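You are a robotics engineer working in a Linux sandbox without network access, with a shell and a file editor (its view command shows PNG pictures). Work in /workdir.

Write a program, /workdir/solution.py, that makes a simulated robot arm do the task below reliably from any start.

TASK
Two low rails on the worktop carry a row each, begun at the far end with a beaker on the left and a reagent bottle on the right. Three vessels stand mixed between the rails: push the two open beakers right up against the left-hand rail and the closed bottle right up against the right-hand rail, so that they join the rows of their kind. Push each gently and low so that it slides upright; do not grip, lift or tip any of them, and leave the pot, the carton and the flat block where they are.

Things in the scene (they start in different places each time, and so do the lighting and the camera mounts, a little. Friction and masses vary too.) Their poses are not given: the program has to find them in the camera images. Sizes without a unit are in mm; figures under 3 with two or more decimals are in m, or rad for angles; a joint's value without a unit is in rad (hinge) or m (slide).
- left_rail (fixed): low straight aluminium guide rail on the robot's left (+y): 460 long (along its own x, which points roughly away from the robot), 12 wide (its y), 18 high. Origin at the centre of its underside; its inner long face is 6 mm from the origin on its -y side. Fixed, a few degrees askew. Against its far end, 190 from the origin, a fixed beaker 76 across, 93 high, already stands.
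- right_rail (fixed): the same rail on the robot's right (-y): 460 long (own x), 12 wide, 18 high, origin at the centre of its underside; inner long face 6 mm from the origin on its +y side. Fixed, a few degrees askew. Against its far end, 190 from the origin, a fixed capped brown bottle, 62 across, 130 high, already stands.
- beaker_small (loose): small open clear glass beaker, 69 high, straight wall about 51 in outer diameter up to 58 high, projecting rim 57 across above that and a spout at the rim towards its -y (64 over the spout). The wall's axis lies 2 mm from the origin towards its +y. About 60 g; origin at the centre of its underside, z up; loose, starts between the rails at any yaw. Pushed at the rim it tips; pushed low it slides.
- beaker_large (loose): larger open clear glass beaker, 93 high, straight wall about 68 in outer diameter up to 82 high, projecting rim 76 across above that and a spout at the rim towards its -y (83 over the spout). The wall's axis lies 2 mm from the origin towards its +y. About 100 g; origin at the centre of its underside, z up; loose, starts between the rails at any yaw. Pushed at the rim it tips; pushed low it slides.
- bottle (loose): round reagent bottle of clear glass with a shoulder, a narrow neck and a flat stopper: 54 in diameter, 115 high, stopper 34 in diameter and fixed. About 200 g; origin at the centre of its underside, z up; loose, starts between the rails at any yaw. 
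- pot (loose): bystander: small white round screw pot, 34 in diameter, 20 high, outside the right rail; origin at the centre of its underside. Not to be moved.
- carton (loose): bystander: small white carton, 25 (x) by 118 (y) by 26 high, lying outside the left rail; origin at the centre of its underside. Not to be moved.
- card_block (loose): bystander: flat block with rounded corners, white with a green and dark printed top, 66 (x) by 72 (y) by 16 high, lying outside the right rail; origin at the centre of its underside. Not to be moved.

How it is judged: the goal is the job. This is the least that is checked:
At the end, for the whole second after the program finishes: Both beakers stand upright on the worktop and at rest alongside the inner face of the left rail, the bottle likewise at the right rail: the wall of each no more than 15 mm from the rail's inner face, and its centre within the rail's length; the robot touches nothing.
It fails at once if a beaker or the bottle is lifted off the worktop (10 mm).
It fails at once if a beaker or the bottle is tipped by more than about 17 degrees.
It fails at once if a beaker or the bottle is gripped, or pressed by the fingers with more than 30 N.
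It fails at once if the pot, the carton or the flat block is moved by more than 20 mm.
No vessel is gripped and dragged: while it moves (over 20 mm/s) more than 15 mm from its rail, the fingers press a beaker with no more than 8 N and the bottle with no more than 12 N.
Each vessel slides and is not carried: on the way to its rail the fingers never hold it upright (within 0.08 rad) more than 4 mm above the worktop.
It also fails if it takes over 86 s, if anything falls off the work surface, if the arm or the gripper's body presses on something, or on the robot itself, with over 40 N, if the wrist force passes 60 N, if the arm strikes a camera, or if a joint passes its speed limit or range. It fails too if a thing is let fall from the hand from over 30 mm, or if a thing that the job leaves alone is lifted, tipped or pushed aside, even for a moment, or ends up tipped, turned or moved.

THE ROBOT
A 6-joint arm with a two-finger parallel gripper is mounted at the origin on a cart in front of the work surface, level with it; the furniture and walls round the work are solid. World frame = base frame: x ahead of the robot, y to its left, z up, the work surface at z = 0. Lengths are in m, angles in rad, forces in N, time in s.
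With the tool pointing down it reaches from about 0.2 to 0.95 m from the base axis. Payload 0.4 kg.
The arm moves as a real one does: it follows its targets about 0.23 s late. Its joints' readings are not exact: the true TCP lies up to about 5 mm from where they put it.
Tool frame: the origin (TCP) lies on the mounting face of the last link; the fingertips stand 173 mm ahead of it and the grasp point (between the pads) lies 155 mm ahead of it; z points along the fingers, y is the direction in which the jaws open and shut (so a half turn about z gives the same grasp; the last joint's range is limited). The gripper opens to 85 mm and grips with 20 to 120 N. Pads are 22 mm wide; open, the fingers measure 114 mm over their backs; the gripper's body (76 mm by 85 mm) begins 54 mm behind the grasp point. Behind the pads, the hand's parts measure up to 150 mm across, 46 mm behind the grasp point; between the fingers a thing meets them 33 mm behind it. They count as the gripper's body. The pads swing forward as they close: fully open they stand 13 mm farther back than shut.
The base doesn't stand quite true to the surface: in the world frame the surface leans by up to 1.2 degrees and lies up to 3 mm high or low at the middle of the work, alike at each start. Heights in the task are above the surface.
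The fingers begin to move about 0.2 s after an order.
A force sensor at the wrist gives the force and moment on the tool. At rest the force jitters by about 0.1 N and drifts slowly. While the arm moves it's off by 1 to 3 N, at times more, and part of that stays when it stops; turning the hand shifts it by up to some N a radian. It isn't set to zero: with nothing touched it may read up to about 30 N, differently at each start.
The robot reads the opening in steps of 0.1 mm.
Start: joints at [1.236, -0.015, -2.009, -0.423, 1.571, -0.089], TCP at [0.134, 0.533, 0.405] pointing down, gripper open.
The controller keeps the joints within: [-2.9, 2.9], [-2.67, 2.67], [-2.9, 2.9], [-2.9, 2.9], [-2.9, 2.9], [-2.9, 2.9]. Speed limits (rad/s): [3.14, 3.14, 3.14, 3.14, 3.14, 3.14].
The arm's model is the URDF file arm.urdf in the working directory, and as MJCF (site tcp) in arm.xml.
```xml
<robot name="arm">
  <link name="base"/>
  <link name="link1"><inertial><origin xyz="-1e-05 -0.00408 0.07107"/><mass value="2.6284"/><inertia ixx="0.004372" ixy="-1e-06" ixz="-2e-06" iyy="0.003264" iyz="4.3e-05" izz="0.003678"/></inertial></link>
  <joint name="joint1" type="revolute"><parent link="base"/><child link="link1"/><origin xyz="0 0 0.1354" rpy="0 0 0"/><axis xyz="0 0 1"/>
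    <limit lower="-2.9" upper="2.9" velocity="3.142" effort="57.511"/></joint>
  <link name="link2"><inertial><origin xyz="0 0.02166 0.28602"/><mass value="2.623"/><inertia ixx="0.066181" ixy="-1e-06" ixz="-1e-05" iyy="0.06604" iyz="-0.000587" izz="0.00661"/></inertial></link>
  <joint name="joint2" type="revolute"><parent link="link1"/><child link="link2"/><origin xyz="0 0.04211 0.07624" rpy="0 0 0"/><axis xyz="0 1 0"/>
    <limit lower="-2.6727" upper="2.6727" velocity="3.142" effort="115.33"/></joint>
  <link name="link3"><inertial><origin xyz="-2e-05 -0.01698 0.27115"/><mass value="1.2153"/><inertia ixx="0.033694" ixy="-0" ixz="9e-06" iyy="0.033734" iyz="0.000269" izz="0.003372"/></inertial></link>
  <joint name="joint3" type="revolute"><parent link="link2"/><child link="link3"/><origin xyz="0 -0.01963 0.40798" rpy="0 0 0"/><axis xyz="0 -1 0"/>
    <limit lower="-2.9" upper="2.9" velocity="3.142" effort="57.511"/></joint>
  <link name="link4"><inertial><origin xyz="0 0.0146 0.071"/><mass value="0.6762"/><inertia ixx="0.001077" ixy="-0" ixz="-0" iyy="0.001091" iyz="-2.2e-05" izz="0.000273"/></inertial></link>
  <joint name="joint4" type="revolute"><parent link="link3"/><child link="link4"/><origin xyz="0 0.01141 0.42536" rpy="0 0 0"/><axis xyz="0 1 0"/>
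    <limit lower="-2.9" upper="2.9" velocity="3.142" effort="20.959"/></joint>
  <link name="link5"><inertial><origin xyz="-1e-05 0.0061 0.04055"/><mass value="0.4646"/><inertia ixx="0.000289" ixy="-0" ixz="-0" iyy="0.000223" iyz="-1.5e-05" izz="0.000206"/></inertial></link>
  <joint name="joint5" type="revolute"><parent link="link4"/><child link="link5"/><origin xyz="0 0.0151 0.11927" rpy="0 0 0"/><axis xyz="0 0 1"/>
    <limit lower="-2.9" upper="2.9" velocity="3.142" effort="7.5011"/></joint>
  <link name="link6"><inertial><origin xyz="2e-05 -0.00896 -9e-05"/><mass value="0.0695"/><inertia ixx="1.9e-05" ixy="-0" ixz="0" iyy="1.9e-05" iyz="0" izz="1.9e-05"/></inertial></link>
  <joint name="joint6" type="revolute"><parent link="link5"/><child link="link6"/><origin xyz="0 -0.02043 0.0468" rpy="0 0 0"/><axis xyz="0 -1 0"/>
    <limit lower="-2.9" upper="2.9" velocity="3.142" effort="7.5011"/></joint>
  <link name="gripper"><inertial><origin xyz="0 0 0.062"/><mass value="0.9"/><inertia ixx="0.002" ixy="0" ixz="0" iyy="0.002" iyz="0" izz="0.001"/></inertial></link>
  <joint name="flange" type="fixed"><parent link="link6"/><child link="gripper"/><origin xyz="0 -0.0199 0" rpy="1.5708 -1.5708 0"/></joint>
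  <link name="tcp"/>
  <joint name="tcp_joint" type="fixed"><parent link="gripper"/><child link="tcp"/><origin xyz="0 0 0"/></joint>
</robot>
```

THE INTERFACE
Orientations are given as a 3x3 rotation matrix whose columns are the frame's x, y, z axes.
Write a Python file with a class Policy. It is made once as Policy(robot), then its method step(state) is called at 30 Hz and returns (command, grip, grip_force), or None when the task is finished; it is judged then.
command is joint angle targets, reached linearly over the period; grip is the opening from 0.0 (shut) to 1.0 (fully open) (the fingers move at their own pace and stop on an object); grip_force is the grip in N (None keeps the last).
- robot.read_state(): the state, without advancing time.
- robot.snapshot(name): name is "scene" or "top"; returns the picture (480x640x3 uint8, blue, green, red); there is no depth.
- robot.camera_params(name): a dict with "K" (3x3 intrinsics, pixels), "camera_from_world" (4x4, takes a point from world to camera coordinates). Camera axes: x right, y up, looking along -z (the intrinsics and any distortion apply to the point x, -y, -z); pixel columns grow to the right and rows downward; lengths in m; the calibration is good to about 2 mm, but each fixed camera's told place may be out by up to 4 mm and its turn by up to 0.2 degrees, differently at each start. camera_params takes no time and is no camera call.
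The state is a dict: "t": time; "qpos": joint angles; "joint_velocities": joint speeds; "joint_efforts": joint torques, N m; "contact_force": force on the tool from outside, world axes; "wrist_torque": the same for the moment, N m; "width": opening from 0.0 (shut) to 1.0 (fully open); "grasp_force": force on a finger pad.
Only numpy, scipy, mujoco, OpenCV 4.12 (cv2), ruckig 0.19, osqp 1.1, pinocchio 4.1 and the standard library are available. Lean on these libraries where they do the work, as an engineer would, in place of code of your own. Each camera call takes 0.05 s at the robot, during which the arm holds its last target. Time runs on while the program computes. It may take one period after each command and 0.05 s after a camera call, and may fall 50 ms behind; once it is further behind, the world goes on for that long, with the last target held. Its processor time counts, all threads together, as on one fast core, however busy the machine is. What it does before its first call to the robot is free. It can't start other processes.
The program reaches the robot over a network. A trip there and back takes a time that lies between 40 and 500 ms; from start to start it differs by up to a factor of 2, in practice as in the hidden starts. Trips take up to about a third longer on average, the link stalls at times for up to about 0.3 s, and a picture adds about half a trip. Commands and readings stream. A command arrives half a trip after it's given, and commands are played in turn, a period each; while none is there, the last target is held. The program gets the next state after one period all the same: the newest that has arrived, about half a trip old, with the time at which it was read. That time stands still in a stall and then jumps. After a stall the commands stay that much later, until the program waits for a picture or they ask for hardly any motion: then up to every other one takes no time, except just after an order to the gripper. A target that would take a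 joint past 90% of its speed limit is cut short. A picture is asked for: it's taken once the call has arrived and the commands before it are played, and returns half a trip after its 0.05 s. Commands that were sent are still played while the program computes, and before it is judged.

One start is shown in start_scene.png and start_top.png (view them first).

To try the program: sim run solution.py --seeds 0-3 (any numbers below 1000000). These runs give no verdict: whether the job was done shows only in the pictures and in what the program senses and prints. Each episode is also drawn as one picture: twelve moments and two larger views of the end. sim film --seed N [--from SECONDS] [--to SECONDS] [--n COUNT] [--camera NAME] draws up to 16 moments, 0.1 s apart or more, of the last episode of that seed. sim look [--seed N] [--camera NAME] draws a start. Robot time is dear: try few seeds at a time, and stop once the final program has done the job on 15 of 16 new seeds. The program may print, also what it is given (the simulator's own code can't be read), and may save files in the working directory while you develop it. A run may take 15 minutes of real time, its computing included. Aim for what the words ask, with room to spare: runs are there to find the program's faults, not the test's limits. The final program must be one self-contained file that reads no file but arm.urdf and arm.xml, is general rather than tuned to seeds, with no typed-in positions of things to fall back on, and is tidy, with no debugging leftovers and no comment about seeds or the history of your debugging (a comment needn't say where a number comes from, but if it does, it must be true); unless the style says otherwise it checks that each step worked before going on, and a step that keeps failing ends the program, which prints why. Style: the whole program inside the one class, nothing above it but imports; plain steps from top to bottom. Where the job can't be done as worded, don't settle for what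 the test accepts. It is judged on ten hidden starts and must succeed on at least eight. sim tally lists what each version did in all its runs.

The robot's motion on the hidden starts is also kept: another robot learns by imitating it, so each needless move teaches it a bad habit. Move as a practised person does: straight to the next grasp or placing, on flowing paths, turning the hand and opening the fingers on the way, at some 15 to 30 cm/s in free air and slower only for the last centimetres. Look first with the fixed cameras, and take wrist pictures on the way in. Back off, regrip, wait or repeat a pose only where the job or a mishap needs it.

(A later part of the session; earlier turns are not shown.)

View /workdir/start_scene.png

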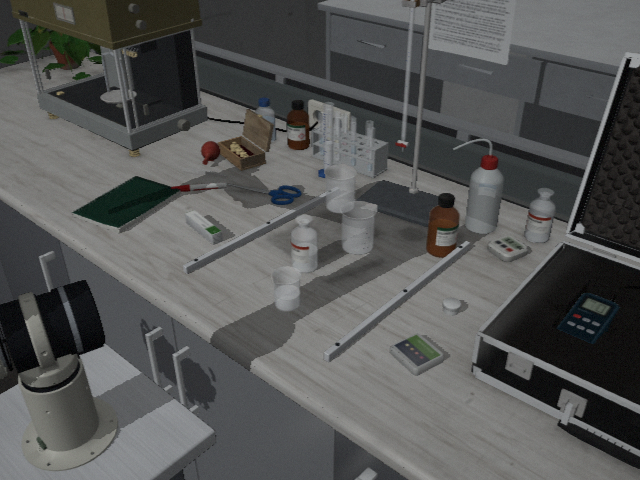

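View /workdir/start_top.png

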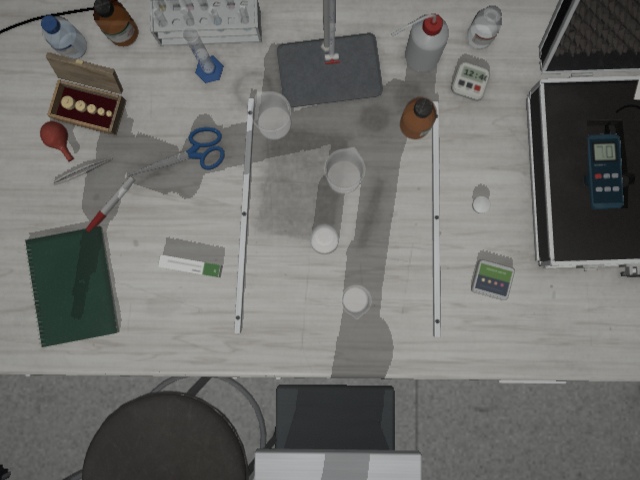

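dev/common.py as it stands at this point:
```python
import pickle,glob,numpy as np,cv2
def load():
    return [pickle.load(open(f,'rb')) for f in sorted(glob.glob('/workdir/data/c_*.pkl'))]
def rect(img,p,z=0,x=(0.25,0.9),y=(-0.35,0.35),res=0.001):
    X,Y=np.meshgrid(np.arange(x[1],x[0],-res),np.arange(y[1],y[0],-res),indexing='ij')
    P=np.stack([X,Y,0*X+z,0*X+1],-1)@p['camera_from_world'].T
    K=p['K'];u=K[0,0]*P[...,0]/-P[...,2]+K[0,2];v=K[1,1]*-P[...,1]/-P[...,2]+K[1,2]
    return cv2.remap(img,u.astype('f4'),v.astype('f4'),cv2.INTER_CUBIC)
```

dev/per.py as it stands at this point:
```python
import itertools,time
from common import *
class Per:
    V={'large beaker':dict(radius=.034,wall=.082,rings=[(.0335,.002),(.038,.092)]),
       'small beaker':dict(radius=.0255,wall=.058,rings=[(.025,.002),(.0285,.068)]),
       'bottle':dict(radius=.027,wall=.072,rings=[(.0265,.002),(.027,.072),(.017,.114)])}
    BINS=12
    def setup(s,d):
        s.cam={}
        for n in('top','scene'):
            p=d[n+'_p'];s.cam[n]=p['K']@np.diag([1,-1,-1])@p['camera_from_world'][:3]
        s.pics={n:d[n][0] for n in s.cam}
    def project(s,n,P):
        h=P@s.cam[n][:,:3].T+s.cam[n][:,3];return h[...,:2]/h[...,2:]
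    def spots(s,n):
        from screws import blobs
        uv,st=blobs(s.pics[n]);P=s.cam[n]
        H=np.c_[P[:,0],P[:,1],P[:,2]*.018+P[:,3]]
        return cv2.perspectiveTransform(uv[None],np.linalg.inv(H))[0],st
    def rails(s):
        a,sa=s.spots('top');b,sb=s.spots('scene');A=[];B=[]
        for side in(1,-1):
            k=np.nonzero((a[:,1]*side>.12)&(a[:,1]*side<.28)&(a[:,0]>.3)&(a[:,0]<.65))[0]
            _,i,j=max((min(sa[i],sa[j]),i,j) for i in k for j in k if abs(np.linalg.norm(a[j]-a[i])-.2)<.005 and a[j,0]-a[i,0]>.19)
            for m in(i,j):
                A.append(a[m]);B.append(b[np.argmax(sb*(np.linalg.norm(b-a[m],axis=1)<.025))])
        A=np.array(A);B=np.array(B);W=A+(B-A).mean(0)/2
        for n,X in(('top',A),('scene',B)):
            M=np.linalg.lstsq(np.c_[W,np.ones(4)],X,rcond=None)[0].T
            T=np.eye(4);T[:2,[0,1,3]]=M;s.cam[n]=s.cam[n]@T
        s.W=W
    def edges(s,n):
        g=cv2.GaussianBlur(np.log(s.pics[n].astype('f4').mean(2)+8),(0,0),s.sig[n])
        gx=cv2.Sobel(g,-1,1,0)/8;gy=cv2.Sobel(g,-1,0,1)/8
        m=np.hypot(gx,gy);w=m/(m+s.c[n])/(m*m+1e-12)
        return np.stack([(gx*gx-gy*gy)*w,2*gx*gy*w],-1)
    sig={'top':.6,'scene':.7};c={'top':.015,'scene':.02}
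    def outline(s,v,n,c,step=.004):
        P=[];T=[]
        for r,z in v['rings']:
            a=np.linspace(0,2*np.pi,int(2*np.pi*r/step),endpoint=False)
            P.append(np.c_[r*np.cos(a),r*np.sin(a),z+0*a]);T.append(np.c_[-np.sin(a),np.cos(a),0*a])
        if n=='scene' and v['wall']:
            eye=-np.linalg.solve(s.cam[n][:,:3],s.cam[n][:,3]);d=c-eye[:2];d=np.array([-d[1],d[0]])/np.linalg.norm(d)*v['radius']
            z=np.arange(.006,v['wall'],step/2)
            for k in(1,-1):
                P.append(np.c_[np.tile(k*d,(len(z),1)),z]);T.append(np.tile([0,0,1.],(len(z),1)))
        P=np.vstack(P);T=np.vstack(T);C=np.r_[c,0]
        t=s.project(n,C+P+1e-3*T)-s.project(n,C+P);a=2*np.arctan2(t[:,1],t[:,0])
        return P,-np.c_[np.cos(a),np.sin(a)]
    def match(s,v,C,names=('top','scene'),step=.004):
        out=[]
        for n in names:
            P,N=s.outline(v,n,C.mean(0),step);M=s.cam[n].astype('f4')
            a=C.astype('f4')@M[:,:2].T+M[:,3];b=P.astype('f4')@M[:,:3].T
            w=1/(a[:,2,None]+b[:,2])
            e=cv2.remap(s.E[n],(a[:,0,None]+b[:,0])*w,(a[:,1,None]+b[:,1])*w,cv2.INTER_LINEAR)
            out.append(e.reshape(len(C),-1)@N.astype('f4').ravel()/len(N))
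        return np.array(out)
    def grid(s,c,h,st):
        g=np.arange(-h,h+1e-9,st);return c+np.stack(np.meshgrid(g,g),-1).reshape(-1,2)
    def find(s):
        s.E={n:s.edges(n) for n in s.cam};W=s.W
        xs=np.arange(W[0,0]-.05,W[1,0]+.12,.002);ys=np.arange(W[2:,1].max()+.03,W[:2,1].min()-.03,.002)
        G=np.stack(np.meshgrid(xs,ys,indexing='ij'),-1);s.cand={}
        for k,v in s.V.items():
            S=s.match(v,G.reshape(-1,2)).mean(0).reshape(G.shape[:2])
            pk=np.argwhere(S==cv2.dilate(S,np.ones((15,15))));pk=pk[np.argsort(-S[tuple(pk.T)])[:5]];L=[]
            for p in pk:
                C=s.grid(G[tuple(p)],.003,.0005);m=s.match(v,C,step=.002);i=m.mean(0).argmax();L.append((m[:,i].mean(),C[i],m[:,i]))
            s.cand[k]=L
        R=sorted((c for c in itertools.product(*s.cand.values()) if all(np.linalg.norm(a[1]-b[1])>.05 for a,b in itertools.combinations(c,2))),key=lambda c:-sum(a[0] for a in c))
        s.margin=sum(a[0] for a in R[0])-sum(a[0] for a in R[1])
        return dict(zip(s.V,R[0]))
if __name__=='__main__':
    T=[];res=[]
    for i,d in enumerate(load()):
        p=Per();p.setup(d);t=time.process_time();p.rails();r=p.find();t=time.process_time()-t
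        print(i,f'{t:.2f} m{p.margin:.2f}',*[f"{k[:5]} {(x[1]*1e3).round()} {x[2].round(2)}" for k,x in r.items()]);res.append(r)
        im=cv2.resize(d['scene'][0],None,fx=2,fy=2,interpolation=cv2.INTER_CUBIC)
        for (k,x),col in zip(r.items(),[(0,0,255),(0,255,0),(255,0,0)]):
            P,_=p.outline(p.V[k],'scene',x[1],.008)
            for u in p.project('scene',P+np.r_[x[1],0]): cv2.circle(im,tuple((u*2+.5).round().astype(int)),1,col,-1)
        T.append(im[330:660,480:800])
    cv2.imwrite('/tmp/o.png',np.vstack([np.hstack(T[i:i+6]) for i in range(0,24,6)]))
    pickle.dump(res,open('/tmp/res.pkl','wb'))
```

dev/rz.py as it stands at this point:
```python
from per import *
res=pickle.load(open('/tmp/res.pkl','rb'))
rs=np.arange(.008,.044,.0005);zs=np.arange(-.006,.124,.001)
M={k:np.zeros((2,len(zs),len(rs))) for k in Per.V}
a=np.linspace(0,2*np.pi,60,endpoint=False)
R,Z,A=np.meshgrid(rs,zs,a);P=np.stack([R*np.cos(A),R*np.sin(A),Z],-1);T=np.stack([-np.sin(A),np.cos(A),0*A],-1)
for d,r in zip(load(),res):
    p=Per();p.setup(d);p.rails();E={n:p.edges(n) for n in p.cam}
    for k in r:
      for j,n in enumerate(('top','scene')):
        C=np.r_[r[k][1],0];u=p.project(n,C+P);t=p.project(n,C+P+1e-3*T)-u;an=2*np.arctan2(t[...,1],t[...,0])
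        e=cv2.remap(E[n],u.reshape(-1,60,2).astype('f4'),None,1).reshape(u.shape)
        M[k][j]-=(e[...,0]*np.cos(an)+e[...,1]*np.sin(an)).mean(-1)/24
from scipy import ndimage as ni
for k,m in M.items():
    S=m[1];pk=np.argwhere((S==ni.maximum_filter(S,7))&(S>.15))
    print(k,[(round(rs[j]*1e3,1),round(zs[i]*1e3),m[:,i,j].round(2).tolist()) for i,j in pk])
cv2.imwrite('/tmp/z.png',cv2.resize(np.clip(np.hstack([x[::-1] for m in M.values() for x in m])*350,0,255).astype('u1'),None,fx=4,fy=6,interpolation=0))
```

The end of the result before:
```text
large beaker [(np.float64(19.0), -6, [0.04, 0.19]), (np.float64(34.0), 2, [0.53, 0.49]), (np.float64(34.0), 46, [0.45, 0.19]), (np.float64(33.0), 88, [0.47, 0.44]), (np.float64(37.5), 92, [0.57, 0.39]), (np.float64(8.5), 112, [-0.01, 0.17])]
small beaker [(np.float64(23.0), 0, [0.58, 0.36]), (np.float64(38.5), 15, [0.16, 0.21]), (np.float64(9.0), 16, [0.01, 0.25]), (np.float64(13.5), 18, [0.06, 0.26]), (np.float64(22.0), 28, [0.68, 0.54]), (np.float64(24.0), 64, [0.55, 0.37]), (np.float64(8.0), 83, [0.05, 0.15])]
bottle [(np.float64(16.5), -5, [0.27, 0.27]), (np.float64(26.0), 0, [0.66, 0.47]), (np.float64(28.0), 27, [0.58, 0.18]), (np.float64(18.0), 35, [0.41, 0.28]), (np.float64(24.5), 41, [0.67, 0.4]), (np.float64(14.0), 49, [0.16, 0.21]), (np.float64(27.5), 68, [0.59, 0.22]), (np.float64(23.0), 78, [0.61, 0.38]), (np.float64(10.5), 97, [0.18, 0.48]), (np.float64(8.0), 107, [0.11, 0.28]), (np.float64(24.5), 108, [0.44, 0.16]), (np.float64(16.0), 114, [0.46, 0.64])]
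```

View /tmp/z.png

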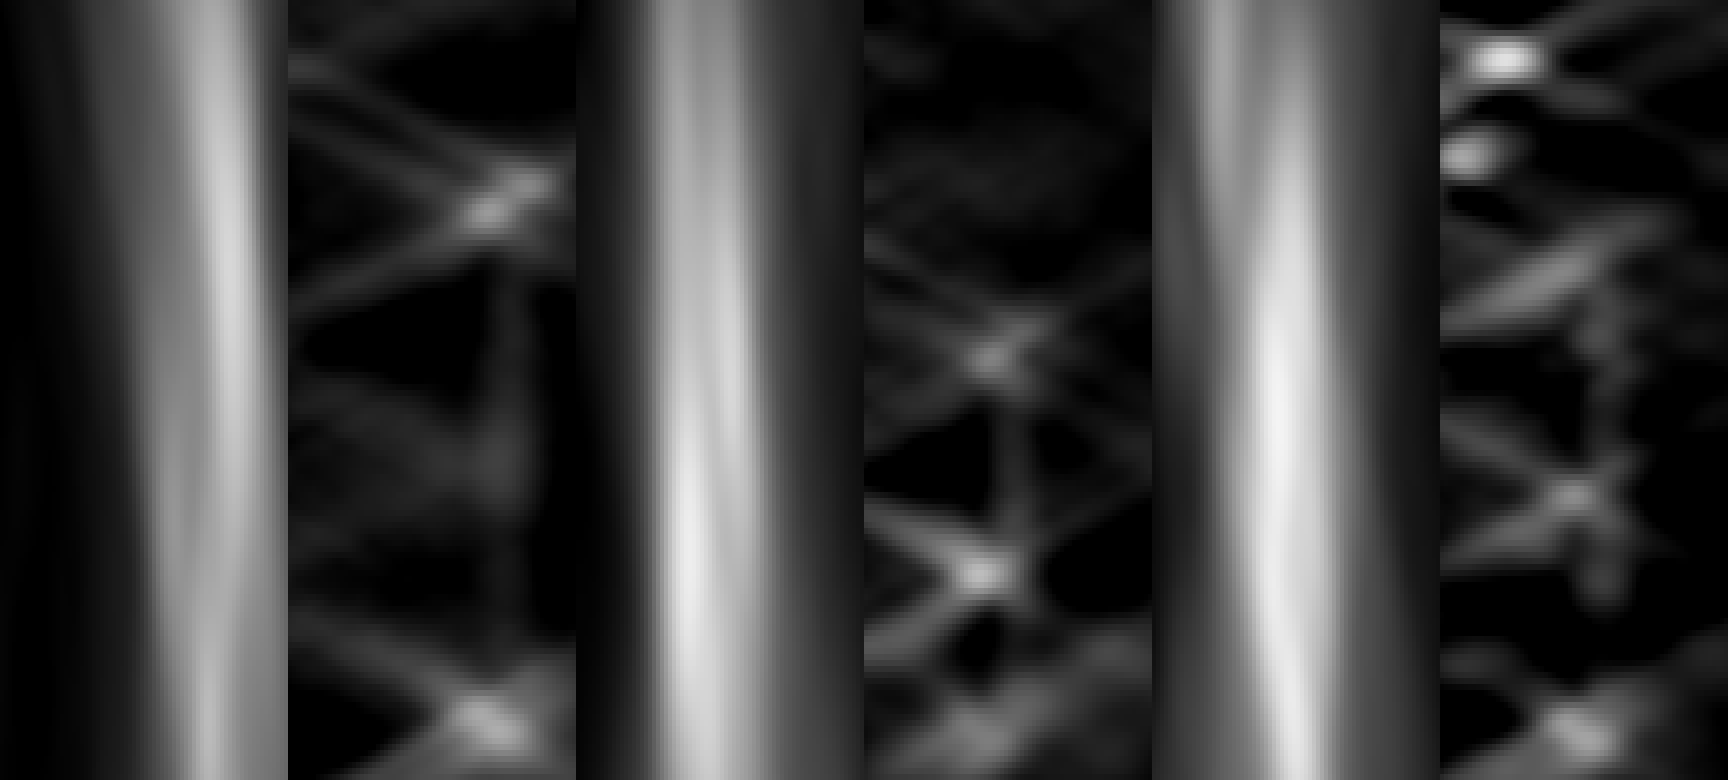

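```bash
cd /workdir; cat > solution.py <<'E'
import itertools
import os

import cv2
import mujoco
import numpy as np
from scipy.interpolate import BPoly
from scipy.ndimage import gaussian_filter1d
from scipy.spatial.transform import Rotation, Slerp


class Policy:
    """Slides two beakers to the left rail and a bottle to the right rail.

    The fingers stay a little apart, much less than a vessel's width, so that their two tips
    cradle its wall just above the worktop. The hand leans back to keep clear of the rim.
    Lengths are in m. "Tip" is the point midway between the two pushing corners of the pads.
    """

    LEFT, RIGHT = 1, -1
    # radius and wall: the straight wall; reach: widest radius, spout included;
    # rings: (radius, height) of the circles that show in the pictures.
    VESSELS = {
        "large beaker": dict(side=LEFT, radius=0.034, wall=0.082, reach=0.045, height=0.093,
                             rings=[(0.034, 0.002), (0.033, 0.088), (0.0375, 0.092)]),
        "small beaker": dict(side=LEFT, radius=0.0255, wall=0.058, reach=0.036, height=0.069,
                             rings=[(0.0235, 0.001), (0.022, 0.028), (0.024, 0.064), (0.028, 0.068)]),
        "bottle": dict(side=RIGHT, radius=0.027, wall=0.072, reach=0.027, height=0.115,
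                       rings=[(0.026, 0.0), (0.0245, 0.041), (0.023, 0.078), (0.0105, 0.097),
                              (0.016, 0.114)]),
    }
    # The fixed vessel that begins each row: (radius at the rail, reach, height).
    ROW_HEADS = {LEFT: (0.036, 0.045, 0.093), RIGHT: (0.031, 0.031, 0.130)}
    ROW_HEAD_AT, RAIL_HALF_LENGTH, RAIL_HALF_WIDTH, RAIL_HEIGHT = 0.19, 0.23, 0.006, 0.018
    SCREW_PITCH = 0.2           # screws at the rail's middle and this far to either side
    MIN_MATCH = 0.2             # least outline score that counts as seeing a vessel

    OPENING, FULL_OPENING = 0.028, 0.085
    FINGER_LENGTH, PAD_HALF_WIDTH = 0.173, 0.011
    LEAN = np.radians(38)
    PUSH_HEIGHT = 0.021
    # Balls (x, y, z, radius) that cover one quarter of the hand, in the tool frame.
    HAND_QUARTER = [(0.004, 0.021, 0.166, 0.008), (0.004, 0.022, 0.148, 0.009),
                    (0.010, 0.024, 0.128, 0.010), (0.006, 0.038, 0.120, 0.009),
                    (0.006, 0.049, 0.098, 0.009), (0.006, 0.059, 0.077, 0.009),
                    (0.012, 0.018, 0.078, 0.026), (0.002, 0.004, 0.045, 0.040),
                    (0.0, 0.0, 0.005, 0.042)]
    WRIST_BACK, WRIST_LENGTH, WRIST_RADIUS, SHOULDER_OFFSET = 0.040, 0.166, 0.048, 0.049

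    CLEARANCE = 0.02            # wanted between the robot and whatever it is not pushing
    RUN_UP = 0.014              # level approach before the expected touch
    STOP_SHORT = 0.012          # the push pauses this far from the rail to measure the rest
    SEATED = 0.002              # a gap this small counts as right up against the rail
    FREE_SPEED, PUSH_SPEED, TOUCH_SPEED, SEAT_SPEED = 0.26, 0.08, 0.04, 0.025
    ACCELERATION = 0.6
    BUMP_FORCE, SEAT_FORCE = 15.0, 6.0
    PERIOD = 1 / 30

    def __init__(self, robot):
        cv2.setNumThreads(1)
        self.robot = robot
        self.model = mujoco.MjModel.from_xml_path("arm.xml")
        self.data = mujoco.MjData(self.model)
        self.hand = np.unique([(sx * x, sy * y, z, r) for x, y, z, r in self.HAND_QUARTER
                               for sx in (1, -1) for sy in (1, -1)], axis=0)
        self.job = self.run()

    def step(self, state):
        self.state = state
        try:
            return next(self.job), self.OPENING / self.FULL_OPENING, 20.0
        except StopIteration:
            return None
        except RuntimeError as reason:
            print("Stopped:", reason)
            return None

    # ------------------------------------------------------------------ the job

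    def run(self):
        self.q = np.array(self.state["qpos"])
        self.tcp, self.rotation = self.forward(self.q)
        self.jaw_sign = np.sign(self.rotation[0, 1])

        # 1. Find the rails and the vessels.
        self.survey()

        for _ in range(3):
            # 2. Choose the order and the lanes that leave the hand enough room.
            for push in self.plan([name for name in self.VESSELS if not self.at_rail(name)]):
                # 3. Swing in behind the vessel and slide it almost to its rail.
                if not (yield from self.slide(push)):
                    break
                # 4. Measure the gap that is left, close it, and see that it is closed.
                if not (yield from self.seat(push)):
                    break

            # 5. Take the hand away and check both rows.
            yield from self.withdraw()
            self.find_again()
            astray = [name for name in self.VESSELS if not self.at_rail(name)]
            if not astray:
                print("Done. Gaps to the rails, mm:",
                      {name: round(1000 * self.gap(name), 1) for name in self.VESSELS})
                return
            print("Not at the rail yet:", ", ".join(astray))
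        raise RuntimeError("three rounds of pushing did not bring every vessel to its rail")

    def survey(self):
        for _ in range(3):
            self.take_pictures()
            if self.find_rails() and self.find_vessels():
                return
        raise RuntimeError("the rails and all three vessels cannot be made out in the pictures")

    def slide(self, push):
        name, tips, rotations = push["name"], push["tips"], push["rotations"]
        way_tips, way_rotations = self.way_to(tips[0], rotations[0])
        along = self.arc_length(tips)
        push_speeds = np.where(along < 2 * self.RUN_UP, self.TOUCH_SPEED, self.PUSH_SPEED)
        speeds = np.r_[np.full(len(way_tips) - 1, self.FREE_SPEED), push_speeds]
        clear = yield from self.follow(np.r_[way_tips[:-1], tips],
                                       np.r_[way_rotations[:-1], rotations], speeds, self.BUMP_FORCE)
        if not clear:
            print(f"Met something while going for the {name}.")
        return clear

    def seat(self, push):
        name = push["name"]
        heading = self.heading(self.rotation)
        inward = self.rails[self.VESSELS[name]["side"]]["inward"]
        for _ in range(4):
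            self.take_pictures()
            cradled = self.tip()[:2] + self.cradle_depth(name) * heading[:2]
            score, centre = self.refine(name, cradled, 0.015)
            if score < self.MIN_MATCH:
                print(f"The {name} is not in front of the fingers.")
                return False
            self.centres[name] = centre
            if self.gap(name) < self.SEATED:
                return True
            travel = self.gap(name) / -(heading[:2] @ inward)
            if not (yield from self.shift(travel * heading, self.SEAT_SPEED, self.SEAT_FORCE)):
                self.centres[name] = centre + travel * heading[:2]
                return True
        print(f"The {name} does not go right up to its rail.")
        return False

    def withdraw(self):
        yield from self.shift(-0.07 * self.rotation[:, 2], self.FREE_SPEED, np.inf)

    def find_again(self):
        """Looks for each vessel where it was last seen, and everywhere if one is not there."""
        for _ in range(3):
            self.take_pictures()
            found = {name: self.refine(name, centre, 0.009) for name, centre in self.centres.items()}
            self.centres = {name: centre for name, (_, centre) in found.items()}
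            if min(score for score, _ in found.values()) > self.MIN_MATCH or self.find_vessels():
                return
        raise RuntimeError("a vessel can no longer be seen standing between the rails")

    def gap(self, name):
        vessel = self.VESSELS[name]
        rail = self.rails[vessel["side"]]
        return float((self.centres[name] - rail["face"]) @ rail["inward"] - vessel["radius"])

    def at_rail(self, name):
        rail = self.rails[self.VESSELS[name]["side"]]
        along = (self.centres[name] - rail["face"]) @ rail["along"]
        return self.gap(name) < 3 * self.SEATED and abs(along) < self.RAIL_HALF_LENGTH

    # ------------------------------------------------------------------ seeing

    def take_pictures(self):
        """Keeps each camera's log brightness and its edges, as strength and doubled angle."""
        self.pictures, self.edges = {}, {}
        for camera, half_strength in (("top", 0.015), ("scene", 0.02)):
            grey = cv2.cvtColor(self.robot.snapshot(camera).astype(np.float32), cv2.COLOR_BGR2GRAY)
            self.pictures[camera] = cv2.log(grey + 8)
            smooth = cv2.GaussianBlur(self.pictures[camera], (0, 0), 0.65)
            gx, gy = cv2.Sobel(smooth, -1, 1, 0, scale=1 / 8), cv2.Sobel(smooth, -1, 0, 1, scale=1 / 8)
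            size = cv2.magnitude(gx, gy)
            weight = 1 / (size * (size + half_strength) + 1e-9)
            self.edges[camera] = cv2.merge([(gx * gx - gy * gy) * weight, 2 * gx * gy * weight])

    def project(self, camera, points):
        pixels = points @ self.cameras[camera][:, :3].T + self.cameras[camera][:, 3]
        return pixels[:, :2] / pixels[:, 2:]

    def dark_spots(self, camera):
        """Small round dark spots: their places at the height of a rail's top, and their strengths."""
        smooth = cv2.GaussianBlur(self.pictures[camera], (0, 0), 1.2)
        xx, yy, xy = (cv2.Sobel(smooth, -1, dx, dy, scale=0.25) for dx, dy in ((2, 0), (0, 2), (1, 1)))
        spot = (xx + yy) / 2 - cv2.magnitude((xx - yy) / 2, xy)
        peaks = (spot == cv2.dilate(spot, np.ones((5, 5)))) & (spot > 0.02)
        v, u = np.array(np.nonzero(peaks[1:-1, 1:-1])) + 1
        peak = spot[v, u]
        du, dv = ((a - b) / (2 * (a + b - 2 * peak) - 1e-9)
                  for a, b in ((spot[v, u - 1], spot[v, u + 1]), (spot[v - 1, u], spot[v + 1, u])))
        matrix = self.cameras[camera]
        plane = np.c_[matrix[:, :2], matrix[:, 2] * self.RAIL_HEIGHT + matrix[:, 3]]
        return cv2.perspectiveTransform(np.c_[u + du, v + dv][None], np.linalg.inv(plane))[0], peak

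    def find_rails(self):
        """Finds each rail by its near and middle screws, and makes the two cameras agree on them."""
        self.cameras = {}
        for camera in self.pictures:
            params = self.robot.camera_params(camera)
            self.cameras[camera] = params["K"] @ np.diag([1, -1, -1]) @ params["camera_from_world"][:3]
        top, top_strength = self.dark_spots("top")
        scene, scene_strength = self.dark_spots("scene")

        # A screw is a spot that both cameras put at about the same place.
        support = scene_strength * (np.linalg.norm(top[:, None] - scene, axis=2) < 0.022)
        strength = np.minimum(top_strength, support.max(axis=1))
        scene = scene[support.argmax(axis=1)]
        offset = scene - top

        screws = []
        for side in (self.LEFT, self.RIGHT):
            spots = np.flatnonzero((side * top[:, 1] > 0) & (strength > 0))
            span = top[spots] - top[spots, None]
            fits = ((abs(np.linalg.norm(span, axis=2) - self.SCREW_PITCH) < 0.004)
                    & (span[..., 0] > self.SCREW_PITCH * np.cos(0.25)))
            pairs = [(min(strength[[a, b]]) * self.rail_score(top[b], top[b] - top[a]), a, b)
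                     for a, b in spots[np.argwhere(fits)]
                     if np.linalg.norm(offset[a] - offset[b]) < 0.007]
            if not pairs:
                return False
            screws += max(pairs)[1:]

        places = top[screws] + offset[screws].mean(axis=0) / 2
        for camera, seen in (("top", top[screws]), ("scene", scene[screws])):
            correction = np.eye(4)
            correction[:2, [0, 1, 3]] = np.linalg.lstsq(np.c_[places, np.ones(4)], seen, rcond=None)[0].T
            self.cameras[camera] = self.cameras[camera] @ correction

        self.rails = {}
        for side, (near, middle) in ((self.LEFT, places[:2]), (self.RIGHT, places[2:])):
            along = (middle - near) / np.linalg.norm(middle - near)
            inward = side * np.array([along[1], -along[0]])
            face = middle + self.RAIL_HALF_WIDTH * inward
            head = face + self.ROW_HEAD_AT * along + self.ROW_HEADS[side][0] * inward
            self.rails[side] = dict(face=face, along=along, inward=inward, head=head)
        return True

    def rail_score(self, middle, direction):
        """How well long edges show on both halves of a rail with this middle and direction."""
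        along = np.r_[direction, 0] / np.linalg.norm(direction)
        line = np.linspace(-self.RAIL_HALF_LENGTH, self.RAIL_HALF_LENGTH, 80)[:, None] * along
        across = self.RAIL_HALF_WIDTH * np.array([-along[1], along[0], 0])
        scores = [self.edge_score("top", middle[None], np.r_[half + across, half - across]
                                  + [0, 0, self.RAIL_HEIGHT], along)[0] for half in np.split(line, 2)]
        return max(min(scores), 0.0)

    def edge_score(self, camera, centres, points, tangents):
        """For an outline put at each centre: 1 if it lies on strong edges all round, 0 by chance."""
        middle = points + np.r_[centres.mean(axis=0), 0]
        direction = self.project(camera, middle + 0.001 * tangents) - self.project(camera, middle)
        angle = 2 * np.arctan2(direction[:, 1], direction[:, 0])
        wanted = -np.c_[np.cos(angle), np.sin(angle)].astype(np.float32)
        matrix = self.cameras[camera]
        base = (centres @ matrix[:, :2].T + matrix[:, 3]).astype(np.float32)
        offset = (points @ matrix[:, :3].T).astype(np.float32)
        u, v, w = (base[:, k, None] + offset[:, k] for k in range(3))
        seen = cv2.remap(self.edges[camera], u / w, v / w, cv2.INTER_LINEAR)
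        return np.einsum("ij,j->i", seen.reshape(len(centres), -1), wanted.ravel()) / len(points)

    def vessel_score(self, name, centres, cameras, spacing):
        """Edge score of the vessel's rings and, from the side, of its wall, at each centre."""
        vessel, scores = self.VESSELS[name], []
        for camera in cameras:
            points, tangents = [], []
            for radius, height in vessel["rings"]:
                angle = np.linspace(0, 2 * np.pi, int(2 * np.pi * radius / spacing), endpoint=False)
                points.append(np.c_[radius * np.cos(angle), radius * np.sin(angle), 0 * angle + height])
                tangents.append(np.c_[-np.sin(angle), np.cos(angle), 0 * angle])
            if camera == "scene":
                eye = -np.linalg.solve(self.cameras[camera][:, :3], self.cameras[camera][:, 3])
                sight = centres.mean(axis=0) - eye[:2]
                flank = vessel["radius"] * np.array([-sight[1], sight[0]]) / np.linalg.norm(sight)
                heights = np.arange(0.006, vessel["wall"], spacing / 2)
                for sign in (1, -1):
                    points.append(np.c_[np.tile(sign * flank, (len(heights), 1)), heights])
                    tangents.append(np.tile([0.0, 0.0, 1.0], (len(heights), 1)))
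            scores.append(self.edge_score(camera, centres, np.vstack(points), np.vstack(tangents)))
        return np.mean(scores, axis=0)

    def refine(self, name, centre, window):
        """The best score and centre for the vessel within the window round a guess."""
        for half, pitch in ((window, 0.0015), (0.0012, 0.0003)):
            ticks = np.arange(-half, half + pitch / 2, pitch)
            centres = centre + np.stack(np.meshgrid(ticks, ticks), axis=-1).reshape(-1, 2)
            scores = self.vessel_score(name, centres, self.edges, 0.003)
            centre = centres[scores.argmax()]
        return float(scores.max()), centre

    def find_vessels(self):
        """Searches the space between the rails for the best three vessels that do not overlap."""
        left, right = self.rails[self.LEFT], self.rails[self.RIGHT]
        middle = (left["face"] + right["face"]) / 2
        xs = middle[0] + np.arange(-self.RAIL_HALF_LENGTH, self.ROW_HEAD_AT, 0.003)
        ys = np.arange(right["face"][1], left["face"][1], 0.003)
        grid = np.stack(np.meshgrid(xs, ys), axis=-1)
        taken = np.any([np.linalg.norm(grid - rail["head"], axis=2) < 0.05
                        for rail in (left, right)], axis=0)

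        candidates = []
        for name in self.VESSELS:
            scores = self.vessel_score(name, grid.reshape(-1, 2), ["top"], 0.008).reshape(taken.shape)
            peaks = (scores == cv2.dilate(scores, np.ones((7, 7)))) & ~taken
            best = grid[peaks][np.argsort(-scores[peaks])[:6]]
            candidates.append([self.refine(name, centre, 0.006) for centre in best])

        apart = [trio for trio in itertools.product(*candidates)
                 if all(np.linalg.norm(a[1] - b[1]) > 0.05 for a, b in itertools.combinations(trio, 2))]
        trio = max(apart, key=lambda trio: sum(score for score, _ in trio), default=None)
        if trio is None or min(score for score, _ in trio) < self.MIN_MATCH:
            return False
        self.centres = {name: centre for name, (_, centre) in zip(self.VESSELS, trio)}
        return True

    # ------------------------------------------------------------------ planning

    def plan(self, names):
        """The pushes, in the order with the least crowding and the least travel."""
        lanes = {name: self.lanes(name) for name in names}
        plans = []
        for order in itertools.permutations(names):
            centres, tip, rotation = dict(self.centres), self.tip(), self.rotation
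            total, pushes = 0.0, []
            for name in order:
                others = {other: centre for other, centre in centres.items() if other != name}
                room = self.room(np.array([lane["balls"] for lane in lanes[name]]), others).min(axis=1)
                costs = (np.array([lane["detour"] for lane in lanes[name]])
                         + 60 * np.maximum(self.CLEARANCE - room, 0))
                push = dict(lanes[name][costs.argmin()], room=room[costs.argmin()])
                turn = Rotation.from_matrix(rotation.T @ push["rotations"][0]).magnitude()
                total += costs.min() + np.linalg.norm(push["tips"][0] - tip) + 0.1 * turn
                centres[name], tip, rotation = push["goal"], push["tips"][-1], push["rotations"][-1]
                pushes.append(push)
            plans.append((total, pushes))
        pushes = min(plans, key=lambda plan: plan[0])[1]
        for push in pushes:
            if push["room"] < 0:
                raise RuntimeError(f"there is no free lane for the {push['name']}")
        return pushes

    def lanes(self, name):
        """Ways to push a vessel to its rail: square to it, on a slant, or on a gentle curve."""
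        vessel, start = self.VESSELS[name], self.centres[name]
        rail = self.rails[vessel["side"]]
        length = max(self.gap(name) - self.STOP_SHORT, 0.001)
        u = np.linspace(0, 1, 61)[:, None]
        lanes = []
        for slant, bend in itertools.product((0, 0.1, -0.1, 0.2, -0.2), (0, 0.12, -0.12, 0.24, -0.24)):
            path = start + length * ((slant * u + bend * u * (1 - u)) * rail["along"] - u * rail["inward"])
            headings = (slant + bend * (1 - 2 * u)) * rail["along"] - rail["inward"]
            headings /= np.linalg.norm(headings, axis=1, keepdims=True)
            goal = path[-1] - self.STOP_SHORT * headings[-1] / (headings[-1] @ rail["inward"])
            if abs((goal - rail["face"]) @ rail["along"]) > self.RAIL_HALF_LENGTH - 0.02:
                continue
            run_up = start - np.linspace(self.RUN_UP, 0, 6, endpoint=False)[:, None] * headings[0]
            path, headings = np.r_[run_up, path], np.r_[np.tile(headings[0], (6, 1)), headings]
            tips = np.c_[path - self.cradle_depth(name) * headings, np.full(len(path), self.PUSH_HEIGHT)]
            rotations = self.pushing_rotations(headings)
            swept = np.r_[path[::6], [goal]]
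            vessel_balls = np.c_[swept, np.tile([0.06, vessel["reach"]], (len(swept), 1))]
            balls = np.r_[self.robot_balls(tips[::6], rotations[::6]).reshape(-1, 4), vessel_balls]
            lanes.append(dict(name=name, tips=tips, rotations=rotations, goal=goal, balls=balls,
                              detour=0.5 * abs(slant) + 0.7 * abs(bend)))
        if not lanes:
            raise RuntimeError(f"the {name} stands beyond the end of its rail")
        return lanes

    def way_to(self, goal, goal_rotation):
        """The shortest arch that lifts clear, keeps clear, and comes in level behind a vessel."""
        start, up = self.tip(), np.array([0.0, 0.0, 1.0])
        ahead = self.heading(goal_rotation)
        back = -self.rotation[:, 2] if start[2] < 0.05 else np.zeros(3)
        u = np.linspace(0, 1, 161)
        progress = np.clip((u - 0.08) / 0.8, 0, 1)
        turn = Slerp([0, 1], Rotation.from_matrix([self.rotation, goal_rotation]))
        rotations = turn(progress ** 2 * (3 - 2 * progress)).as_matrix()
        ways = []
        for height, swing in itertools.product(np.arange(0.06, 0.34, 0.03), (0.03, 0.07, 0.11)):
            leave = start + swing * back
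            leave[2] = max(leave[2], height)
            enter = goal - swing * ahead + (height - goal[2]) * up
            controls = [start, start + 0.05 * back, leave, enter, goal - (0.02 + swing / 2) * ahead, goal]
            ways.append(BPoly(np.array(controls)[:, None], [0, 1])(u))

        shortfalls = []
        ways.sort(key=lambda tips: self.arc_length(tips)[-1])
        for tips in ways:
            room = self.room(self.robot_balls(tips[::4], rotations[::4]), self.centres).min(axis=1)
            from_start, from_goal = (np.linalg.norm(tips[::4] - end, axis=1) for end in (start, goal))
            wanted = np.minimum(self.CLEARANCE, np.minimum(room[0] - 0.002 + 0.25 * from_start,
                                                           room[-1] - 0.002 + 0.25 * from_goal))
            shortfalls.append((wanted - room).max())
            if shortfalls[-1] <= 0:
                break
        if min(shortfalls) > self.CLEARANCE / 2:
            raise RuntimeError("there is no free way to the next vessel")
        return ways[np.argmin(shortfalls)], rotations

    def room(self, balls, centres):
        """Distance from each ball to the nearest of these vessels and of the two fixed ones."""
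        cylinders = [(rail["head"], *self.ROW_HEADS[side][1:]) for side, rail in self.rails.items()]
        cylinders += [(centre, self.VESSELS[name]["reach"], self.VESSELS[name]["height"])
                      for name, centre in centres.items()]
        distances = []
        for centre, radius, height in cylinders:
            beside = np.hypot(balls[..., 0] - centre[0], balls[..., 1] - centre[1]) - radius
            above = balls[..., 2] - height
            distances.append(np.where(above > 0, np.hypot(np.maximum(beside, 0), above), beside))
        return np.min(distances, axis=0) - balls[..., 3]

    def robot_balls(self, tips, rotations):
        """Balls (x, y, z, radius) that cover the hand and the wrist link, for each pose."""
        tcps = self.tcps(tips, rotations)
        hand = tcps[:, None] + np.einsum("nij,bj->nbi", rotations, self.hand[:, :3])
        wrists = tcps - self.WRIST_BACK * rotations[:, :, 2]
        azimuth = (np.arctan2(wrists[:, 1], wrists[:, 0])
                   - np.arcsin(self.SHOULDER_OFFSET / np.hypot(wrists[:, 0], wrists[:, 1])))
        link = np.cross(np.c_[-np.sin(azimuth), np.cos(azimuth), 0 * azimuth], rotations[:, :, 2])
        link /= np.linalg.norm(link, axis=1, keepdims=True)
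        wrist = wrists[:, None] + np.linspace(0, self.WRIST_LENGTH, 6)[:, None] * link[:, None]
        radii = np.r_[self.hand[:, 3], np.full(6, self.WRIST_RADIUS)]
        return np.dstack([np.concatenate([hand, wrist], axis=1), np.tile(radii, (len(tips), 1))])

    # ------------------------------------------------------------------ hand geometry

    def cradle_depth(self, name):
        """How far a cradled vessel's centre stands ahead of the tip."""
        return np.sqrt(self.VESSELS[name]["radius"] ** 2 - (self.OPENING / 2) ** 2)

    def pushing_rotations(self, headings):
        """Fingers pointing down and along the heading, jaws level and across it."""
        z = np.c_[np.sin(self.LEAN) * headings, np.full(len(headings), -np.cos(self.LEAN))]
        y = np.c_[headings[:, 1], -headings[:, 0], np.zeros(len(headings))]
        y *= self.jaw_sign * np.sign(y[:, :1])
        return np.stack([np.cross(y, z), y, z], axis=-1)

    @staticmethod
    def heading(rotation):
        return np.r_[rotation[:2, 2], 0] / np.linalg.norm(rotation[:2, 2])

    def tcps(self, tips, rotations):
        """TCP positions for these tips. The pushing corners are the upper ones of the leaning pads."""
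        corner = self.PAD_HALF_WIDTH * rotations[..., 2:, 0] / np.sin(self.LEAN)
        return tips - self.FINGER_LENGTH * rotations[..., 2] - corner * rotations[..., 0]

    def tip(self):
        return self.tcp - self.tcps(np.zeros(3), self.rotation)

    @staticmethod
    def arc_length(points):
        return np.r_[0, np.cumsum(np.linalg.norm(np.diff(points, axis=0), axis=1))]

    # ------------------------------------------------------------------ moving

    def shift(self, offset, speed, force_limit):
        tips = self.tip() + np.linspace(0, 1, 30)[:, None] * offset
        return (yield from self.follow(tips, np.tile(self.rotation, (30, 1, 1)), np.full(30, speed),
                                       force_limit))

    def follow(self, tips, rotations, speeds, force_limit):
        """Runs along the poses and comes to rest. Stops early, giving False, on too much force."""
        tcps = self.tcps(tips, rotations)
        steps = np.maximum(np.diff(self.arc_length(tips)), 0.8 * np.diff(self.arc_length(tcps))) + 1e-9
        along = np.r_[0, np.cumsum(steps)]

        # As fast as the speed limits, the bends and the acceleration allow.
        bend = np.linalg.norm(np.gradient(np.gradient(tips, along, axis=0), along, axis=0), axis=1)
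        squared = np.minimum(speeds ** 2, self.ACCELERATION / (bend + 1e-6))
        squared[[0, -1]] = 0
        speeds = np.sqrt((squared + 2 * self.ACCELERATION * abs(along[:, None] - along)).min(axis=1))
        times = np.r_[0, np.cumsum(2 * steps / (speeds[1:] + speeds[:-1]))]
        ticks = np.arange(-3 * self.PERIOD, times[-1] + 6 * self.PERIOD, self.PERIOD)
        ticks = np.minimum(gaussian_filter1d(np.clip(ticks, 0, times[-1]), 1.5, mode="nearest"), times[-1])
        turn = Slerp(times, Rotation.from_matrix(rotations))
        poses = zip(np.array([np.interp(ticks, times, axis) for axis in tcps.T]).T, turn(ticks).as_matrix())

        unloaded, clear = np.array(self.state["contact_force"]), True
        for self.tcp, self.rotation in poses:
            self.q = self.inverse(self.tcp, self.rotation)
            yield self.q
            if np.linalg.norm(self.state["contact_force"] - unloaded) > force_limit:
                self.q, clear = np.array(self.state["qpos"]), False
                self.tcp, self.rotation = self.forward(self.q)
                break
        for _ in range(6):      # the arm trails its targets
            yield self.q
        return clear

    def forward(self, q):
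        self.data.qpos[:] = q
        mujoco.mj_kinematics(self.model, self.data)
        site = self.data.site("tcp")
        return site.xpos.copy(), site.xmat.reshape(3, 3).copy()

    def inverse(self, tcp, rotation):
        q, jacobian = self.q.copy(), np.zeros((6, 6))
        for _ in range(10):
            at, facing = self.forward(q)
            error = np.r_[tcp - at, Rotation.from_matrix(rotation @ facing.T).as_rotvec()]
            if np.linalg.norm(error) < 1e-5 and np.all(abs(q) < self.model.jnt_range[:, 1] - 0.05):
                return q
            mujoco.mj_comPos(self.model, self.data)
            mujoco.mj_jacSite(self.model, self.data, jacobian[:3], jacobian[3:], self.model.site("tcp").id)
            q += np.linalg.solve(jacobian, error)
        raise RuntimeError("a pose on the way is out of the arm's reach")
E
sed -i '/^import os$/d' solution.py
cat > dev/off.py <<'E'
import sys,time;sys.path[:0]=['/workdir','/workdir/dev']
from common import *
from solution import Policy
class R:
    def __init__(s,d):s.d=d
    def snapshot(s,n):return s.d[n][0]
    def camera_params(s,n):return s.d[n+'_p']
def mk(d):
    p=Policy(R(d));p.state=d['st'];p.q=np.array(p.state['qpos']);p.tcp,p.rotation=p.forward(p.q);p.jaw_sign=np.sign(p.rotation[0,1]);return p
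if __name__=='__main__':
  res=pickle.load(open('/tmp/res.pkl','rb'))
  for i,d in enumerate(load()):
    p=mk(d);t=time.process_time();p.survey();t1=time.process_time();P=p.plan(list(p.VESSELS));t2=time.process_time()
    if i==0:print(p.rotation.round(2))
    o=[]
    for k in P:
        t3=time.process_time();w,_=p.way_to(k['tips'][0],k['rotations'][0]);t3=time.process_time()-t3
        Q=np.array(list(p.slide(k)));p.centres[k['name']]=k['goal']
        o.append(f"{k['name'][:2]} x{k['goal'][0]:.2f} room{k['room']*1e3:.0f} det{k['detour']:.2f} apex{w[:,2].max():.2f} {t3*1e3:.0f}ms T{len(Q)/30:.1f} qv{abs(np.diff(Q,axis=0)).max()*30:.1f} q6 {Q[-1,5]:.1f}|")
    p=mk(d);p.survey()
    print(i,f'{t1-t:.2f} {t2-t1:.2f}',[(round(np.linalg.norm(p.centres[k]-res[i][k][1])*1e3,1).item(),round(p.refine(k,p.centres[k],.003)[0],2)) for k in p.VESSELS] if i<24 else '',*o)
E
OMP_NUM_THREADS=1 python dev/off.py
```

```text
[[ 0.24  0.97 -0.  ]
 [ 0.97 -0.24 -0.01]
 [-0.01 -0.   -1.  ]]
0 0.30 0.06 [(1.0, 0.45), (2.7, 0.55), (1.7, 0.52)] bo x0.68 room22 det0.17 apex0.23 7ms T6.4 qv0.6 q6 -1.3| la x0.56 room20 det0.00 apex0.22 27ms T5.5 qv1.2 q6 -1.8| sm x0.42 room52 det0.00 apex0.11 12ms T4.8 qv0.8 q6 -1.8|
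1 0.27 0.07 [(0.5, 0.64), (1.2, 0.6), (2.8, 0.62)] sm x0.67 room23 det0.13 apex0.23 22ms T6.7 qv0.8 q6 -2.0| la x0.54 room22 det0.08 apex0.07 13ms T4.1 qv0.5 q6 -1.9| bo x0.46 room24 det0.18 apex0.13 16ms T5.1 qv1.2 q6 -1.7|
2 0.27 0.05 [(2.0, 0.57), (0.5, 0.57), (0.7, 0.47)] la x0.46 room23 det0.08 apex0.27 16ms T6.2 qv1.1 q6 -1.6| bo x0.70 room16 det0.27 apex0.15 16ms T5.5 qv1.2 q6 -1.5| sm x0.57 room31 det0.00 apex0.05 9ms T4.5 qv1.6 q6 -1.6|
3 0.29 0.08 [(0.2, 0.5), (1.8, 0.53), (0.5, 0.45)] bo x0.70 room25 det0.13 apex0.23 10ms T6.0 qv0.6 q6 -1.6| la x0.56 room25 det0.17 apex0.09 13ms T5.2 qv1.2 q6 -2.0| sm x0.45 room33 det0.05 apex0.07 12ms T4.7 qv0.5 q6 -1.8|
4 0.29 0.08 [(2.5, 0.53), (10.1, 0.53), (5.1, 0.59)] bo x0.44 room19 det0.08 apex0.23 8ms T5.9 qv0.5 q6 -1.7| la x0.68 room20 det0.08 apex0.05 9ms T4.5 qv1.4 q6 -1.8| sm x0.57 room34 det0.00 apex0.09 10ms T4.1 qv0.5 q6 -1.6|
5 0.28 0.07 [(0.6, 0.56), (2.1, 0.48), (2.3, 0.59)] bo x0.43 room23 det0.17 apex0.23 7ms T5.6 qv0.7 q6 -1.9| la x0.56 room24 det0.00 apex0.13 15ms T5.0 qv1.5 q6 -1.7| sm x0.68 room27 det0.00 apex0.07 13ms T4.3 qv0.7 q6 -1.6|
6 0.26 0.08 [(5.2, 0.55), (2.4, 0.53), (1.0, 0.59)] la x0.48 room20 det0.18 apex0.25 27ms T6.3 qv1.1 q6 -1.3| bo x0.67 room20 det0.00 apex0.22 27ms T5.3 qv1.3 q6 -1.7| sm x0.60 room28 det0.10 apex0.09 12ms T5.3 qv1.3 q6 -1.4|
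7 0.27 0.07 [(2.9, 0.41), (1.0, 0.47), (1.3, 0.45)] bo x0.71 room24 det0.18 apex0.23 10ms T6.3 qv0.6 q6 -1.7| la x0.56 room26 det0.00 apex0.07 10ms T4.9 qv1.5 q6 -1.7| sm x0.44 room45 det0.00 apex0.11 17ms T5.0 qv0.8 q6 -1.7|
8 0.27 0.08 [(4.4, 0.5), (2.1, 0.52), (1.6, 0.57)] la x0.55 room23 det0.00 apex0.25 30ms T6.1 qv0.9 q6 -1.8| sm x0.68 room33 det0.00 apex0.09 9ms T4.1 qv0.7 q6 -1.7| bo x0.45 room20 det0.08 apex0.15 16ms T5.2 qv1.2 q6 -1.6|
9 0.27 0.07 [(1.3, 0.54), (0.4, 0.53), (0.8, 0.61)] la x0.43 room34 det0.00 apex0.27 32ms T6.3 qv1.1 q6 -1.8| sm x0.64 room13 det0.22 apex0.16 25ms T5.6 qv1.0 q6 -2.1| bo x0.57 room34 det0.00 apex0.07 8ms T4.0 qv2.0 q6 -1.6|
10 0.31 0.08 [(0.5, 0.5), (1.1, 0.5), (3.8, 0.57)] la x0.44 room28 det0.00 apex0.25 34ms T6.0 qv1.1 q6 -1.7| sm x0.69 room22 det0.00 apex0.15 24ms T5.3 qv1.1 q6 -1.6| bo x0.53 room20 det0.10 apex0.09 13ms T5.1 qv1.6 q6 -1.5|
11 0.30 0.08 [(0.8, 0.44), (1.4, 0.51), (0.3, 0.59)] bo x0.43 room25 det0.00 apex0.23 8ms T5.5 qv0.6 q6 -1.5| la x0.65 room19 det0.18 apex0.09 14ms T4.6 qv1.2 q6 -2.0| sm x0.54 room25 det0.10 apex0.11 16ms T5.0 qv0.5 q6 -1.9|
12 0.30 0.08 [(0.2, 0.56), (0.4, 0.53), (0.6, 0.63)] la x0.67 room22 det0.17 apex0.27 34ms T6.4 qv0.8 q6 -1.9| bo x0.59 room20 det0.18 apex0.15 24ms T5.6 qv1.1 q6 -1.7| sm x0.45 room89 det0.00 apex0.05 9ms T4.2 qv1.9 q6 -1.7|
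13 0.30 0.09 [(4.7, 0.43), (1.5, 0.53), (0.9, 0.58)] la x0.54 room21 det0.05 apex0.27 35ms T6.3 qv0.9 q6 -1.8| sm x0.69 room27 det0.00 apex0.09 14ms T4.1 qv0.7 q6 -1.6| bo x0.43 room29 det0.00 apex0.13 19ms T4.1 qv1.4 q6 -1.5|
14 0.31 0.08 [(0.2, 0.5), (1.2, 0.54), (0.7, 0.5)] la x0.55 room19 det0.00 apex0.27 34ms T6.1 qv0.9 q6 -1.8| sm x0.43 room37 det0.00 apex0.07 15ms T4.3 qv0.7 q6 -1.8| bo x0.69 room44 det0.00 apex0.11 16ms T4.2 qv1.4 q6 -1.7|
15 0.29 0.09 [(0.1, 0.53), (1.3, 0.51), (1.6, 0.52)] bo x0.68 room14 det0.17 apex0.23 8ms T6.6 qv0.6 q6 -1.3| la x0.55 room20 det0.05 apex0.05 8ms T4.0 qv1.7 q6 -1.8| sm x0.43 room38 det0.05 apex0.11 17ms T5.3 qv0.8 q6 -1.7|
16 0.27 0.07 [(3.4, 0.44), (2.9, 0.51), (1.5, 0.52)] sm x0.45 room21 det0.17 apex0.24 27ms T6.9 qv1.1 q6 -1.4| la x0.58 room23 det0.17 apex0.13 17ms T5.1 qv1.6 q6 -1.4| bo x0.65 room12 det0.10 apex0.22 29ms T5.3 qv1.2 q6 -1.5|
17 0.22 0.07 [(1.3, 0.49), (0.9, 0.56), (1.0, 0.59)] bo x0.44 room23 det0.08 apex0.23 8ms T5.8 qv0.6 q6 -1.8| sm x0.56 room21 det0.00 apex0.11 16ms T4.5 qv1.6 q6 -1.7| la x0.68 room22 det0.13 apex0.13 31ms T4.3 qv0.9 q6 -2.0|
18 0.26 0.08 [(1.8, 0.57), (2.1, 0.55), (1.9, 0.62)] la x0.45 room21 det0.08 apex0.27 33ms T6.3 qv1.1 q6 -1.6| bo x0.52 room26 det0.18 apex0.13 23ms T5.1 qv1.2 q6 -1.6| sm x0.67 room23 det0.13 apex0.05 9ms T4.9 qv1.6 q6 -1.9|
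19 0.29 0.07 [(0.5, 0.54), (0.7, 0.53), (0.6, 0.53)] bo x0.68 room19 det0.17 apex0.23 8ms T6.2 qv0.6 q6 -1.3| la x0.55 room23 det0.08 apex0.15 24ms T5.5 qv1.2 q6 -1.8| sm x0.44 room30 det0.00 apex0.11 17ms T5.1 qv0.7 q6 -1.6|
20 0.26 0.08 [(0.3, 0.54), (2.2, 0.52), (0.3, 0.58)] la x0.55 room20 det0.05 apex0.27 31ms T6.5 qv0.9 q6 -1.8| sm x0.45 room20 det0.00 apex0.11 14ms T5.2 qv0.7 q6 -1.6| bo x0.70 room23 det0.10 apex0.22 30ms T5.3 qv1.2 q6 -1.8|
21 0.22 0.06 [(0.5, 0.38), (0.3, 0.46), (1.8, 0.47)] la x0.56 room21 det0.00 apex0.27 27ms T6.5 qv0.9 q6 -1.8| sm x0.69 room20 det0.00 apex0.16 19ms T4.8 qv0.8 q6 -1.7| bo x0.46 room43 det0.00 apex0.09 10ms T4.4 qv1.4 q6 -1.8|
22 0.21 0.06 [(0.9, 0.48), (1.2, 0.5), (1.9, 0.59)] sm x0.43 room25 det0.00 apex0.23 21ms T6.8 qv1.1 q6 -1.8| la x0.67 room20 det0.08 apex0.16 20ms T5.1 qv1.1 q6 -1.9| bo x0.56 room33 det0.00 apex0.09 10ms T4.1 qv1.6 q6 -1.7|
23 0.25 0.09 [(0.6, 0.49), (0.6, 0.55), (0.1, 0.47)] bo x0.68 room24 det0.00 apex0.27 39ms T6.1 qv0.5 q6 -1.6| la x0.56 room19 det0.00 apex0.05 8ms T4.3 qv1.7 q6 -1.7| sm x0.45 room36 det0.00 apex0.11 15ms T4.6 qv0.8 q6 -1.7|
```

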